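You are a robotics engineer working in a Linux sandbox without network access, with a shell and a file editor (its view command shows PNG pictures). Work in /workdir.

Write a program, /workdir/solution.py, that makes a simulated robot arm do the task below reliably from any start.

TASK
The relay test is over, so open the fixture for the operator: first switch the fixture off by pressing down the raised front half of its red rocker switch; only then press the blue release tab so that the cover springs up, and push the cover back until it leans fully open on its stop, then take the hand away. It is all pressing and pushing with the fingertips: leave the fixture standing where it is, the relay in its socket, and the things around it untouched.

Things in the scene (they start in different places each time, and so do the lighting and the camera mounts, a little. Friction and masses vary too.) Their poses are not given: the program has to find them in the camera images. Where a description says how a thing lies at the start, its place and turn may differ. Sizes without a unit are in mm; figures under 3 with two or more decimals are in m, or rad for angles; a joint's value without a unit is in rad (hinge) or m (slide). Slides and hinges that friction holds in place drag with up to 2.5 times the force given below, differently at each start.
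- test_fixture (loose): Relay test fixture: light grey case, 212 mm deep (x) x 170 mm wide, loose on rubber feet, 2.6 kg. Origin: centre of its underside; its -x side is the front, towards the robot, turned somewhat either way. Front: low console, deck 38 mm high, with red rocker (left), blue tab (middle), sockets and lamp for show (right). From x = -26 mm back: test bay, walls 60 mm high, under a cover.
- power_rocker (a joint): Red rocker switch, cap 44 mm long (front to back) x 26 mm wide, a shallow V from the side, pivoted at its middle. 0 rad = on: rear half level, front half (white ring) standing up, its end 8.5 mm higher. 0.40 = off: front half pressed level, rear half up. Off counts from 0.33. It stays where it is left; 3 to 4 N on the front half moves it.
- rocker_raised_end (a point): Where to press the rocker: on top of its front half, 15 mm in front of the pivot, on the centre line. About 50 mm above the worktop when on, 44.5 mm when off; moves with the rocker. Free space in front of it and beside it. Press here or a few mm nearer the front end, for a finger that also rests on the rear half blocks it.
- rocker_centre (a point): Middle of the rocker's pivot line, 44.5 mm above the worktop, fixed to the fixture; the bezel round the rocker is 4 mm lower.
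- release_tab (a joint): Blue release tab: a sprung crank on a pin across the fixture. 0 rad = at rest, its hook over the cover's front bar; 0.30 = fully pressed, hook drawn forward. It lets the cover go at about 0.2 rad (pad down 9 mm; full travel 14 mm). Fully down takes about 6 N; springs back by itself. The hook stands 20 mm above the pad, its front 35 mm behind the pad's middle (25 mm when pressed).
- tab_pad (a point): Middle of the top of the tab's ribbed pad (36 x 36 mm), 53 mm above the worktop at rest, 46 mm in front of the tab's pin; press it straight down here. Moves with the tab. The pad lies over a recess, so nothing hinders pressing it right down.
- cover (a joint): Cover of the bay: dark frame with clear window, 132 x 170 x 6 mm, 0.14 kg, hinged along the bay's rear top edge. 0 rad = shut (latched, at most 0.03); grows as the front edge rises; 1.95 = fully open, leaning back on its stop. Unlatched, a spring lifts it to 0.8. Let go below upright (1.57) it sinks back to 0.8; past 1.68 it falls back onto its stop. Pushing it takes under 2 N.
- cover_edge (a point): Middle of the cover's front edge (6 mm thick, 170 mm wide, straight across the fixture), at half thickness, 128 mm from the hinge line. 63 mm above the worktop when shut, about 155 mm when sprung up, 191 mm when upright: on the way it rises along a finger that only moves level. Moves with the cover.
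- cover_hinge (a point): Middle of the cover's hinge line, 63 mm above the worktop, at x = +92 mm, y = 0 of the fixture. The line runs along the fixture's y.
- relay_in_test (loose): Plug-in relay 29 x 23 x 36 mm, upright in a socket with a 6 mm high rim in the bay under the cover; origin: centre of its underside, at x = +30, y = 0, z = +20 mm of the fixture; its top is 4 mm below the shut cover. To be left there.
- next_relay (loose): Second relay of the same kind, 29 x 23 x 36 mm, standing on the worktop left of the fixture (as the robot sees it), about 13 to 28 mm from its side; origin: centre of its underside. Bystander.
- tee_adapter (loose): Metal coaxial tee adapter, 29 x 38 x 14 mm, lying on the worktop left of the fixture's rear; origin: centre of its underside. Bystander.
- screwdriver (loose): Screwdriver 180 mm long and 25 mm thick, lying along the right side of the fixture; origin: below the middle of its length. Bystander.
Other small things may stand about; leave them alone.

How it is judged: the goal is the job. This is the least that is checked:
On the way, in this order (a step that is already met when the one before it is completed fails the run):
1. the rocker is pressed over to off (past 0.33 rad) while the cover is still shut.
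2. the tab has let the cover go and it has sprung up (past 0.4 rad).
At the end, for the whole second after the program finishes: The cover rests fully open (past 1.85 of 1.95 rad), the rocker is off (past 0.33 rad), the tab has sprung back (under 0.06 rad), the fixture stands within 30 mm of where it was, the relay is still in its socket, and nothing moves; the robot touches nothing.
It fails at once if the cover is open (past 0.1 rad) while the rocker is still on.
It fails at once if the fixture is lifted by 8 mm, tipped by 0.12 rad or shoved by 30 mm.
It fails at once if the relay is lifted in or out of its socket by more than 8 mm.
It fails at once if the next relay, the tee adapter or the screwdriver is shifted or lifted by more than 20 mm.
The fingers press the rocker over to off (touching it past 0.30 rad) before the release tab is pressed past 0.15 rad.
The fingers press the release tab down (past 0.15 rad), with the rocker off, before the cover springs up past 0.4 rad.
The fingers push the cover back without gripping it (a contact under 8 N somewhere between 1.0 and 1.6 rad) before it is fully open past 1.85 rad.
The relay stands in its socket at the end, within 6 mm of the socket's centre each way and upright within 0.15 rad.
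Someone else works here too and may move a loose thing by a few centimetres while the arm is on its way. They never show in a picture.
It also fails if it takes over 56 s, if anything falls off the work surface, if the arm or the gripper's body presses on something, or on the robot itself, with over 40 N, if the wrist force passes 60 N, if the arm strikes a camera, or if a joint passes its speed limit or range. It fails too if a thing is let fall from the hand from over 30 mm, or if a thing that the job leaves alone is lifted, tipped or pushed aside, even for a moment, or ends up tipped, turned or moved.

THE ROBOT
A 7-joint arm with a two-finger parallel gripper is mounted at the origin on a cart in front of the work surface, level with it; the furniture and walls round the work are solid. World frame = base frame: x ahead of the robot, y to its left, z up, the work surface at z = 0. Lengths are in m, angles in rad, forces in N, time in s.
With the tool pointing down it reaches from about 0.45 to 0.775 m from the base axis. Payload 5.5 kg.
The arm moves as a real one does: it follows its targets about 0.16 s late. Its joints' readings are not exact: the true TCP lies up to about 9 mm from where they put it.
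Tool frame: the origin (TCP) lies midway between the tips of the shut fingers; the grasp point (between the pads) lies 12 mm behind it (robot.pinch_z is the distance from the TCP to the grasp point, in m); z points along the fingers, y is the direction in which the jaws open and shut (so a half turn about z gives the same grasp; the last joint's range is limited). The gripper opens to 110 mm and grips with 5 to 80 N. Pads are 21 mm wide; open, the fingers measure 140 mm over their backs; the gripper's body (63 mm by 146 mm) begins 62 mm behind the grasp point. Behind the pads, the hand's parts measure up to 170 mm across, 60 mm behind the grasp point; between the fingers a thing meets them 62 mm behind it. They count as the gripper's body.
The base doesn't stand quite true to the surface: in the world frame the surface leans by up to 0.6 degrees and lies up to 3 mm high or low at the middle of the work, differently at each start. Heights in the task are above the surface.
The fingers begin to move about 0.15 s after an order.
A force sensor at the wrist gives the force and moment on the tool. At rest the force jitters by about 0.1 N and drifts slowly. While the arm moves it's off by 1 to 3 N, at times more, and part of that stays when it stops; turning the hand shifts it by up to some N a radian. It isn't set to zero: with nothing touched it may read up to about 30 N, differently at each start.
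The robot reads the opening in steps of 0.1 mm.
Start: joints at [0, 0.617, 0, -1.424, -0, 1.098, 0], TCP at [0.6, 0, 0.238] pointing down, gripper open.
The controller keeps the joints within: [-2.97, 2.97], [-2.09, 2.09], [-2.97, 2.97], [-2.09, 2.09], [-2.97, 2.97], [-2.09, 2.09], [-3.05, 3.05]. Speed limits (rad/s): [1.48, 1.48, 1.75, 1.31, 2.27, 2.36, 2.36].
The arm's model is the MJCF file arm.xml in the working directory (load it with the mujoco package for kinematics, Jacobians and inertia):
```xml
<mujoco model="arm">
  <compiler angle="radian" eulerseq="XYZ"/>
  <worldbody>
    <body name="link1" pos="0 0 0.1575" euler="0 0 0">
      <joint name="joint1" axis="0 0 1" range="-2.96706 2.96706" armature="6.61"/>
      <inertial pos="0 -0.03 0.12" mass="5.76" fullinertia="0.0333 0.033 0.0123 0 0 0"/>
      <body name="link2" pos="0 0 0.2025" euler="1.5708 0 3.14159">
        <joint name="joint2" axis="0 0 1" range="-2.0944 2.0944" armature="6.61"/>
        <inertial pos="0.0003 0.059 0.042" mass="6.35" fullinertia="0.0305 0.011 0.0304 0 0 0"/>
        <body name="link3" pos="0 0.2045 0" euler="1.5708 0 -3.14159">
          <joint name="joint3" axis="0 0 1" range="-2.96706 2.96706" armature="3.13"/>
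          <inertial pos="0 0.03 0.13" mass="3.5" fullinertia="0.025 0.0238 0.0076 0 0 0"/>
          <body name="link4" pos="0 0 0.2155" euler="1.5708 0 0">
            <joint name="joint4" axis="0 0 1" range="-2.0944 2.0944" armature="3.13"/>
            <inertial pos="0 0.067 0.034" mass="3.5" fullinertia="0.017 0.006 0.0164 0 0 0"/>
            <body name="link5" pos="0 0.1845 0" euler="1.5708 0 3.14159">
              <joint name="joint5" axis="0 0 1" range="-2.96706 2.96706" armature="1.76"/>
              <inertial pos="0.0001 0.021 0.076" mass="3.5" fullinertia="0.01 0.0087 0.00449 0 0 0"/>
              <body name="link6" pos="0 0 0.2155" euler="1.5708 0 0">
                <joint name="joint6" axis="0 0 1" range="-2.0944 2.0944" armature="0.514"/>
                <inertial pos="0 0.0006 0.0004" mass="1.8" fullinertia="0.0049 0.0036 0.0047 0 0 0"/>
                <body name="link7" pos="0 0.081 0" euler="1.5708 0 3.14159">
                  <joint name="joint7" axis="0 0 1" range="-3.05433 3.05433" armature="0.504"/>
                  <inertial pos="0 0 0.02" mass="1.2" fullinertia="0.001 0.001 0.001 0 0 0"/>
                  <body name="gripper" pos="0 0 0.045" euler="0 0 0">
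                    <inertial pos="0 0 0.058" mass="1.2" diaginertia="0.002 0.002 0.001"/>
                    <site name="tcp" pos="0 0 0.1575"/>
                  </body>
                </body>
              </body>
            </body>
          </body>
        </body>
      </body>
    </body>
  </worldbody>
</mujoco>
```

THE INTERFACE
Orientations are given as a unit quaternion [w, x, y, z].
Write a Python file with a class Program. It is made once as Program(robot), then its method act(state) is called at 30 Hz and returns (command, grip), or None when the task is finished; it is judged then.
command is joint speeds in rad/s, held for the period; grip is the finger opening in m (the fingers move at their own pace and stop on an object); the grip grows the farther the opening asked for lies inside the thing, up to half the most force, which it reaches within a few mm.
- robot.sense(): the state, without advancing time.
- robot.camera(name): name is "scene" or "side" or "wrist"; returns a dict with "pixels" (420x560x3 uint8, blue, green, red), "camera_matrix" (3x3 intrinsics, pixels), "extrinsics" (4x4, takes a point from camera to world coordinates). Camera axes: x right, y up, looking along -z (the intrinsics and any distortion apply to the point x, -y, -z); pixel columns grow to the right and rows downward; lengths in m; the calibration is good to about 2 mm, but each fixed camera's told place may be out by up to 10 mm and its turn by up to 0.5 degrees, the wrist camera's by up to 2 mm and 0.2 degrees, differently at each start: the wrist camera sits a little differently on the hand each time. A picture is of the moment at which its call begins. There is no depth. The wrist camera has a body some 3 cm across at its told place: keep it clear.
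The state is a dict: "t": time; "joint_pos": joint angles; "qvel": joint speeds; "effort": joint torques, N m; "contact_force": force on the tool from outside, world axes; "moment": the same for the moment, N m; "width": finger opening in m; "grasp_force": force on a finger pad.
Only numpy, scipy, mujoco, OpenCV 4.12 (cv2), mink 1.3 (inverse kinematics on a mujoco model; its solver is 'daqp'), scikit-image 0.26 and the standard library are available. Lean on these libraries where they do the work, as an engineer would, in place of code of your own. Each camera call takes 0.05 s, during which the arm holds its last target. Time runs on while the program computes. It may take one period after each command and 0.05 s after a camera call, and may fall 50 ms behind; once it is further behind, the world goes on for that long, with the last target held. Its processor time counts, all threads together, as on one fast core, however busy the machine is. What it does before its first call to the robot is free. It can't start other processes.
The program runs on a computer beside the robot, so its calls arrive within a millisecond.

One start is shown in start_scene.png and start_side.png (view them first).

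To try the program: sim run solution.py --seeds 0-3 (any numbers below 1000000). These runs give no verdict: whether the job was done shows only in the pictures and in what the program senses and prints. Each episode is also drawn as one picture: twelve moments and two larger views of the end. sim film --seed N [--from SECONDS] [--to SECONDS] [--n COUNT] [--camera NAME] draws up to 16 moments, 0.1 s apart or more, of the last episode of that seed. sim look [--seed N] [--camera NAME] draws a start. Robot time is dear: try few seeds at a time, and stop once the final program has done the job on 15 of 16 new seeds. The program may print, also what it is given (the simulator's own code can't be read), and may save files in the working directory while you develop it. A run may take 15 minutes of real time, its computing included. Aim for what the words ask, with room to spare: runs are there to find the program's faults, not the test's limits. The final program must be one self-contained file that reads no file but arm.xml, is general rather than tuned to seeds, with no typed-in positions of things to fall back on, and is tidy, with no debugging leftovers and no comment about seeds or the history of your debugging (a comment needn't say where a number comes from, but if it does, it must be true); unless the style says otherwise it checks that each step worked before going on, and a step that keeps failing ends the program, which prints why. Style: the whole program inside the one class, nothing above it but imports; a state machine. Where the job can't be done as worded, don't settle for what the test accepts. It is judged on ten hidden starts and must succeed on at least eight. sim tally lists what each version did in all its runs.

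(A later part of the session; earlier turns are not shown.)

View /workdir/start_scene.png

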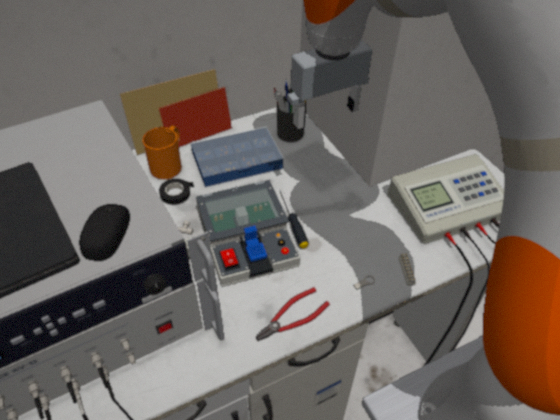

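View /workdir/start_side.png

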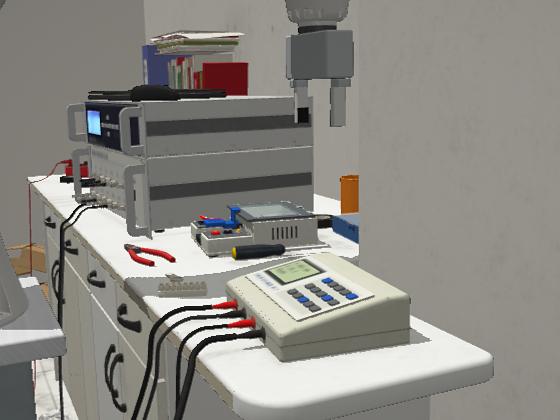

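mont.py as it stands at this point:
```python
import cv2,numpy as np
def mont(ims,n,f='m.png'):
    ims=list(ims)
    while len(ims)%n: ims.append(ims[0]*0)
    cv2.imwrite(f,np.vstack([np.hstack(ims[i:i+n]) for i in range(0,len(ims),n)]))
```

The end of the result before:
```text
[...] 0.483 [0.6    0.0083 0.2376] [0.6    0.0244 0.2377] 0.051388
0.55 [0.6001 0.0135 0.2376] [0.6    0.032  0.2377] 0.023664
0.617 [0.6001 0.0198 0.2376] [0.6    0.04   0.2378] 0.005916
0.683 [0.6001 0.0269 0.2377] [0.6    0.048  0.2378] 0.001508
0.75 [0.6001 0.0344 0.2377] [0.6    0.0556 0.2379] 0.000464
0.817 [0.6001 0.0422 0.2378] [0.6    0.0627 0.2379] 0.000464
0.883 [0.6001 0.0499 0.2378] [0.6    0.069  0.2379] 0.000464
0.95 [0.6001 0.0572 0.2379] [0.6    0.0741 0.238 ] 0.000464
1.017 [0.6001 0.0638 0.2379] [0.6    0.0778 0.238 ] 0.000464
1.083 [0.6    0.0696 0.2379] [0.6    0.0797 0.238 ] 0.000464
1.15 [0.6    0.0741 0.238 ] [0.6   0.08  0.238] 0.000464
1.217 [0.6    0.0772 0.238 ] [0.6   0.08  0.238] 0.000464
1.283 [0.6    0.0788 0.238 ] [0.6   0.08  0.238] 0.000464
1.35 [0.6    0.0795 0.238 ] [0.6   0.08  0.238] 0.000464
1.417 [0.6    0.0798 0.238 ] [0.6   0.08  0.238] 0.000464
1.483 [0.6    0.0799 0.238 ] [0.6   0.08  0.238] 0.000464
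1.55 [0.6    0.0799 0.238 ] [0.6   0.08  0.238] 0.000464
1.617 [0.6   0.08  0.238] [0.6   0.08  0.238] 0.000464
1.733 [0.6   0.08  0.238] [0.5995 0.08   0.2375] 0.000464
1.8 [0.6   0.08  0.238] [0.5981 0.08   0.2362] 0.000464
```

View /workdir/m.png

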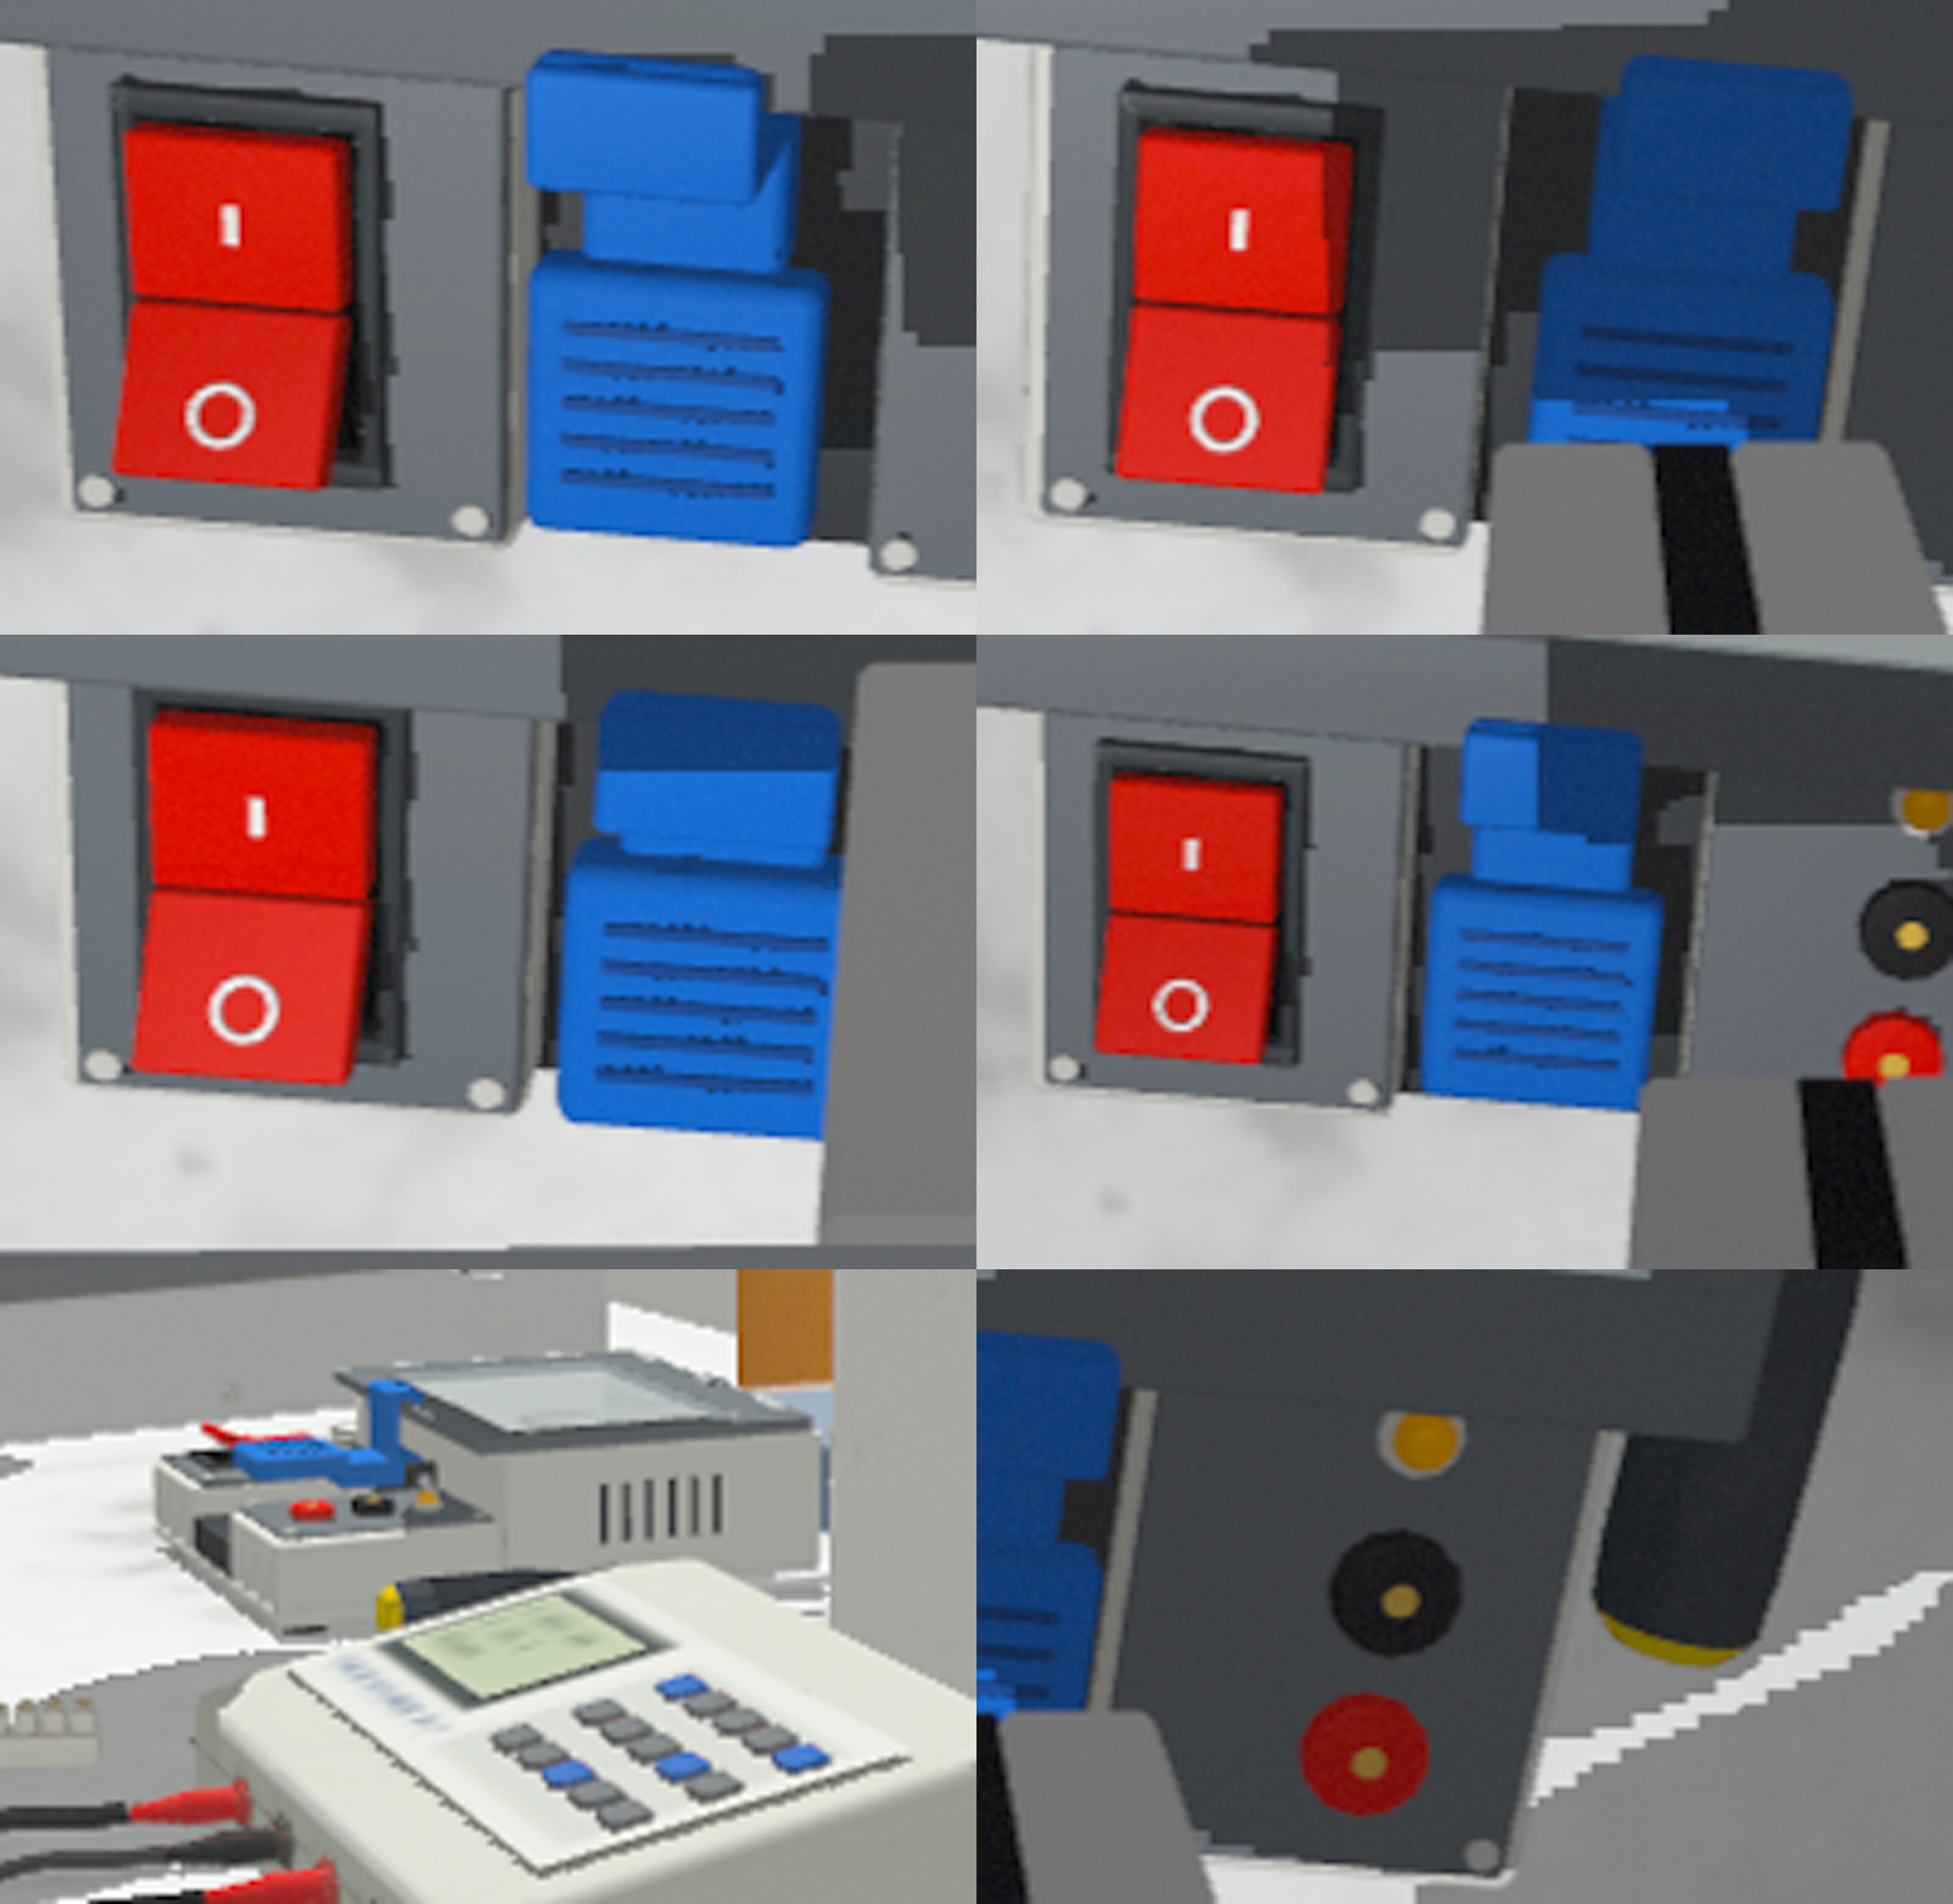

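```bash
cd /workdir; cat > tri.py <<'E'
import pickle,glob,cv2,numpy as np
S,L=pickle.load(open(sorted(glob.glob('d/ex*'))[0],'rb'))
T=dict(A=(6,40,180,0,0),B=(5,150,180,1000,0),C=(7,80,265,0,650),D=(4,120,180,1000,650),F=(5,300,180,1000,1300))
M={3:(0,0),4:(840,0),5:(0,630),6:(840,630),7:(0,1260)}
def ray(k,X,Y):
    if k in T:
        i,x0,y0,ox,oy=T[k]; u=x0+(X/.9765-ox)/5-.5; v=y0+(Y/.9765-oy)/5-.5
    else: i=k; u=(X-M[k][0])/1.5-.5; v=(Y-M[k][1])/1.5-.5
    K=S[i]['camera_matrix'];E=S[i]['extrinsics']
    d=E[:3,:3]@np.array([(u-K[0,2])/K[0,0],-(v-K[1,2])/K[1,1],-1]); return E[:3,3],d/np.linalg.norm(d)
def tri(*o):
    A=0;b=0
    for x in o:
        c,d=ray(*x);P=np.eye(3)-np.outer(d,d);A=A+P;b=b+P@c
    return np.linalg.solve(A,b)*1000
P=dict(ring=tri(('A',220,415),('B',1224,419),('C',243,1010),('D',1181,1005)),
bar=tri(('A',231,226),('B',1239,230),('C',256,817),('D',1191,855)),
pivL=tri(('A',133,298),('B',1135,301),('C',151,886),('D',1108,912)),
pivR=tri(('A',350,315),('B',1339,319),('C',371,902),('D',1278,925)),
frL=tri(('A',112,472),('B',1115,476),('C',133,1069),('D',1095,1049)),
frR=tri(('A',322,490),('B',1318,493),('C',349,1085),('D',1260,1063)),
s1=tri(('A',96,491),('B',1067,494),('C',103,1065),('D',1063,1068)),
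s2=tri(('A',470,521),('B',1437,523),('C',485,1093),('D',1362,1091)),
rib3=tri(('A',670,410),('C',710,1009),('D',1538,1000)),
padFL=tri(('A',527,527),('C',557,1120),('D',1421,1095)),
hookFL=tri(('A',527,186),('C',593,831),('D',1461,824)),
hookFR=tri(('A',752,203),('B',1840,211),('C',832,850),('D',1637,843)),
hookRL=tri(('A',529,62),('B',1625,58),('C',603,695),('D',1466,722)),
sock=tri(('F',1368,1762),('D',1893,1065)),
blk=tri(('F',1400,1601),('D',1911,935),(6,1251,999),(3,458,401)),
cFL=tri((3,208,343),(4,1012,290),(5,220,909),(6,860,906),(7,94,1667)),
cFR=tri((4,1376,323),(5,686,951),(6,1334,950),(7,583,1706)),
cs1=tri((3,220,306),(4,1027,244),(5,240,849),(6,874,847),(7,111,1608)),
cs2=tri((3,510,331),(4,1370,275),(5,681,890),(6,1323,889),(7,573,1647)),
cs3=tri((3,221,147),(4,1026,48),(7,100,1348)),
cs4=tri((3,534,178),(4,1399,88),(5,739,640),(6,1357,637),(7,621,1401)),
wFL=tri((3,240,314),(4,1047,255),(5,264,865),(6,900,863),(7,136,1622)),
wFR=tri((3,493,336),(4,1352,282),(5,656,901),(6,1301,900),(7,549,1656)),
wRL=tri((3,238,136),(4,1046,35),(7,128,1329)),
wRR=tri((3,520,165),(4,1381,72),(7,597,1379)),
pFL=tri((4,1058,253),(5,272,848),(6,949,843),(7,173,1578)),
pFR=tri((3,490,314),(4,1345,265),(5,623,879),(6,1300,877),(7,532,1608)),
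)
y=P['cs1']-P['cs2']+P['cs3']-P['cs4'];yaw=np.arctan2(-y[0],y[1]);print(yaw)
c,s=np.cos(yaw),np.sin(yaw);R=np.array([[c,-s,0],[s,c,0],[0,0,1]])
o=(P['cFL']+P['cFR'])/2-R@[-36,0,66];print(o)
for k,v in P.items():print(k,(R.T@(v-o)).round(1))
E
python3 tri.py
```

```text
-0.0953878451962547
[594.01831757 108.02435339   2.31286549]
ring [-87.4  56.   50.3]
bar [-64.4  56.2  44.7]
pivL [-75.2  68.9  44.5]
pivR [-76.2  43.   41.9]
frL [-95.5  68.8  52.2]
frR [-96.2  43.3  50.9]
s1 [-105.8   77.8   39. ]
s2 [-105.4   28.8   39. ]
rib3 [-80.9   0.3  51.2]
padFL [-99.4  17.9  50.2]
hookFL [-46.2  12.2  71. ]
hookFR [-45.6 -12.7  72.5]
hookRL [-31.9  12.3  69.2]
sock [-89.9 -56.7  44.6]
blk [-67.6 -57.   43.1]
cFL [-35.8  84.3  67. ]
cFR [-36.2 -84.3  65. ]
cs1 [-14.2  77.8  66.5]
cs2 [-13.9 -76.9  65.6]
cs3 [66.9 79.  63. ]
cs4 [ 66.6 -77.1  65. ]
wFL [-18.2  68.6  67.3]
wFR [-18.6 -69.5  64. ]
wRL [72.9 71.1 61.6]
wRR [ 72.1 -68.1  66.9]
pFL [-23.1  78.4  12. ]
pFR [-19.7 -73.9  16.1]
```

```bash
cd /workdir; mkdir -p looks; time (for s in $(seq 100 135); do for c in wrist scene; do f=$(sim look --seed $s --camera $c | awk '{print $2}'); mv $f looks/${c}_$s.png; done; done); sim tally; python3 -c "
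import cv2
from mont import *
mont([cv2.resize(cv2.imread(f'looks/wrist_{s}.png'),None,fx=.56,fy=.56,interpolation=cv2.INTER_AREA) for s in range(100,136)],6)
mont([cv2.imread(f'looks/scene_{s}.png')[110:340,120:420] for s in range(100,136)],6,'m2.png')"
```

View /workdir/m.png

View /workdir/m2.png

```text
version 1, explore.py: 1 runs, on seeds 0; peak wrist force 1 N, highest fall 0 mm, largest shift of a thing to be left alone 0 mm
The program as it stands hasn't run.

real	3m48.699s
user	0m2.984s
sys	0m0.990s
```

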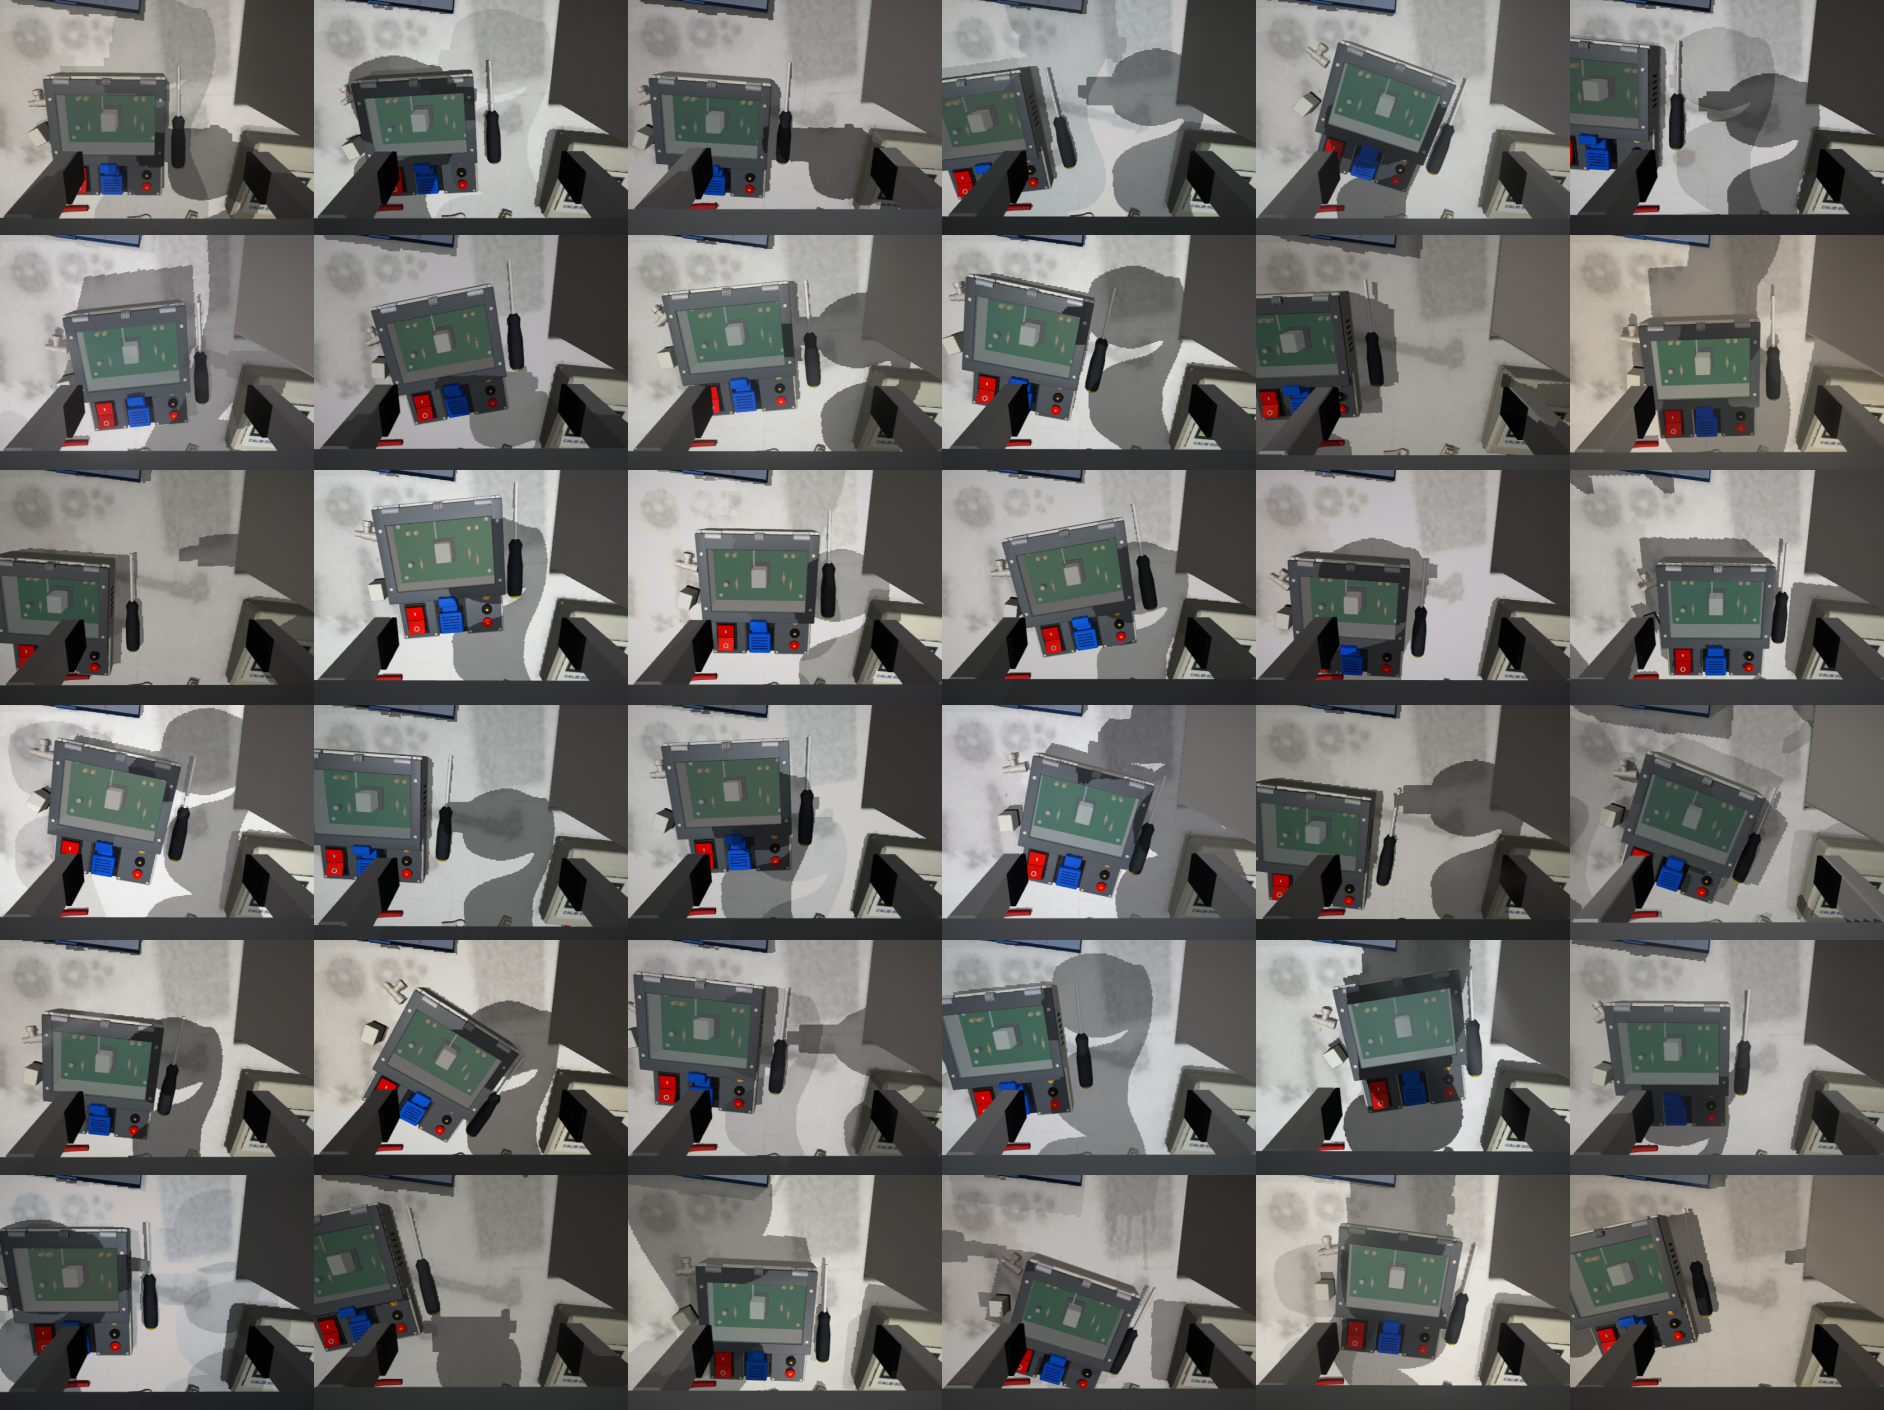

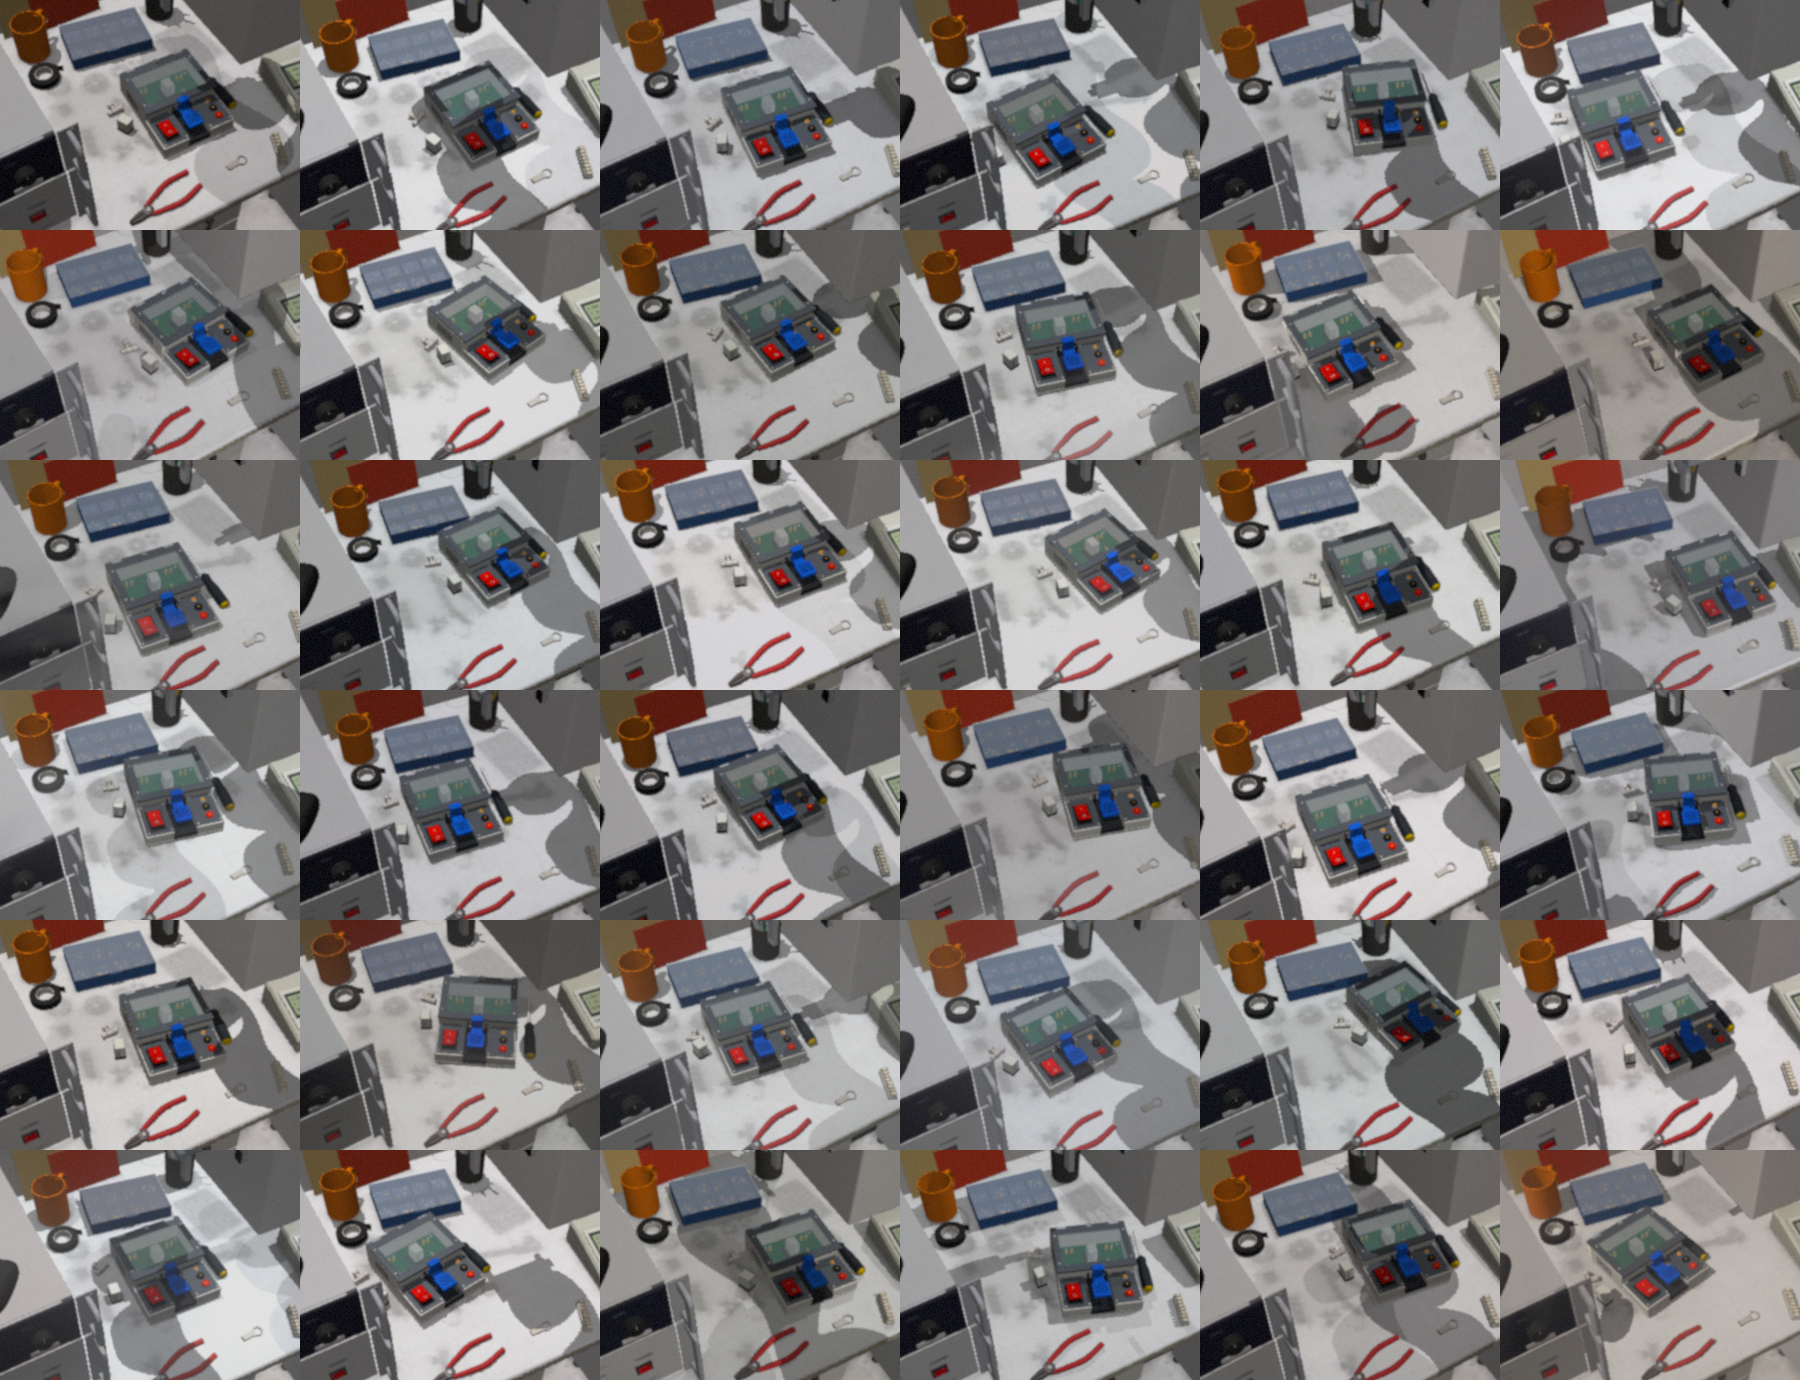

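```bash
cd /workdir; cat > env.py <<'E'
import pickle,glob,cv2,numpy as np
from mont import *
S,L=pickle.load(open(sorted(glob.glob('d/ex*'))[0],'rb'))
def pr(s,P):
    E=s['extrinsics'];c=(np.array(P,float)-E[:3,3])@E[:3,:3]*[1,-1,-1];u=c@s['camera_matrix'].T;return u[:,:2]/u[:,2:]
def top(s,z):
    X,Y=np.meshgrid(np.linspace(1.1,.3,800),np.linspace(.6,-.3,900),indexing='ij')
    u=pr(s,np.c_[X.ravel(),Y.ravel(),np.full(X.size,z)]).reshape(800,900,2).astype(np.float32)
    im=cv2.remap(s['pixels'],u[...,0],u[...,1],cv2.INTER_LINEAR)
    for i in range(9):
        cv2.line(im,(i*100,0),(i*100,800),(0,255,0));cv2.line(im,(0,i*100),(900,i*100),(0,255,0))
        cv2.putText(im,'%.1f'%(.6-i*.1),(i*100+2,12),0,.45,(0,255,255));cv2.putText(im,'%.1f'%(1.1-i*.1),(2,i*100-2),0,.45,(0,255,255))
    return im
mont([top(S[1],0),top(S[1],.27),top(S[3],0),top(S[0],0)],2)
for s in range(100,136):
    im=cv2.imread(f'looks/wrist_{s}.png').astype(float);b,g,r=cv2.split(im)
    m=((r>2.2*g)&(r>50)).astype(np.uint8);m[355:]=0
    n,l,st,c=cv2.connectedComponentsWithStats(((b>2.2*r)&(b>50)).astype(np.uint8)[100:]);i=1+st[1:,4].argmax() if n>1 else 0
    E=S[0]['extrinsics'];K=S[0]['camera_matrix'];d=E[:3,:3]@(np.linalg.inv(K)@[c[i,0],c[i,1]+100,1]*[1,-1,-1]);print(s,(E[:3,3]+d*(.058-E[2,3])/d[2]).round(3)[:2],st[i,4],end='; ')
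E
python3 env.py
```

View /workdir/m.png

```text
100 [0.475 0.074] 2014; 101 [0.476 0.072] 2010; 102 [0.469 0.11 ] 1400; 103 [0.496 0.185] 436; 104 [0.504 0.075] 2169; 105 [0.522 0.203] 2451; 106 [0.481 0.031] 2021; 107 [0.5   0.025] 2102; 108 [0.509 0.066] 2279; 109 [0.523 0.117] 665; 110 [0.509 0.183] 1228; 111 [0.461 0.035] 1936; 112 [0.431 0.147] 4; 113 [0.534 0.033] 2435; 114 [0.497 0.041] 2103; 115 [0.504 0.024] 2158; 116 [0.454 0.101] 1869; 117 [0.453 0.019] 1827; 118 [0.519 0.084] 2299; 119 [0.524 0.165] 1490; 120 [0.53  0.073] 2358; 121 [0.497 0.047] 2139; 122 [0.534 0.001] 179200; 123 [0.494 0.089] 2135; 124 [0.474 0.093] 2000; 125 [0.495 0.089] 2053; 126 [0.538 0.129] 1255; 127 [0.533 0.135] 647; 128 [0.53  0.001] 2128; 129 [0.493 0.083] 2027; 130 [0.528 0.133] 215; 131 [0.532 0.177] 1912; 132 [0.453 0.047] 1879; 133 [0.447 0.074] 1794; 134 [0.505 0.037] 2118; 135 [0.533 0.148] 722;
```

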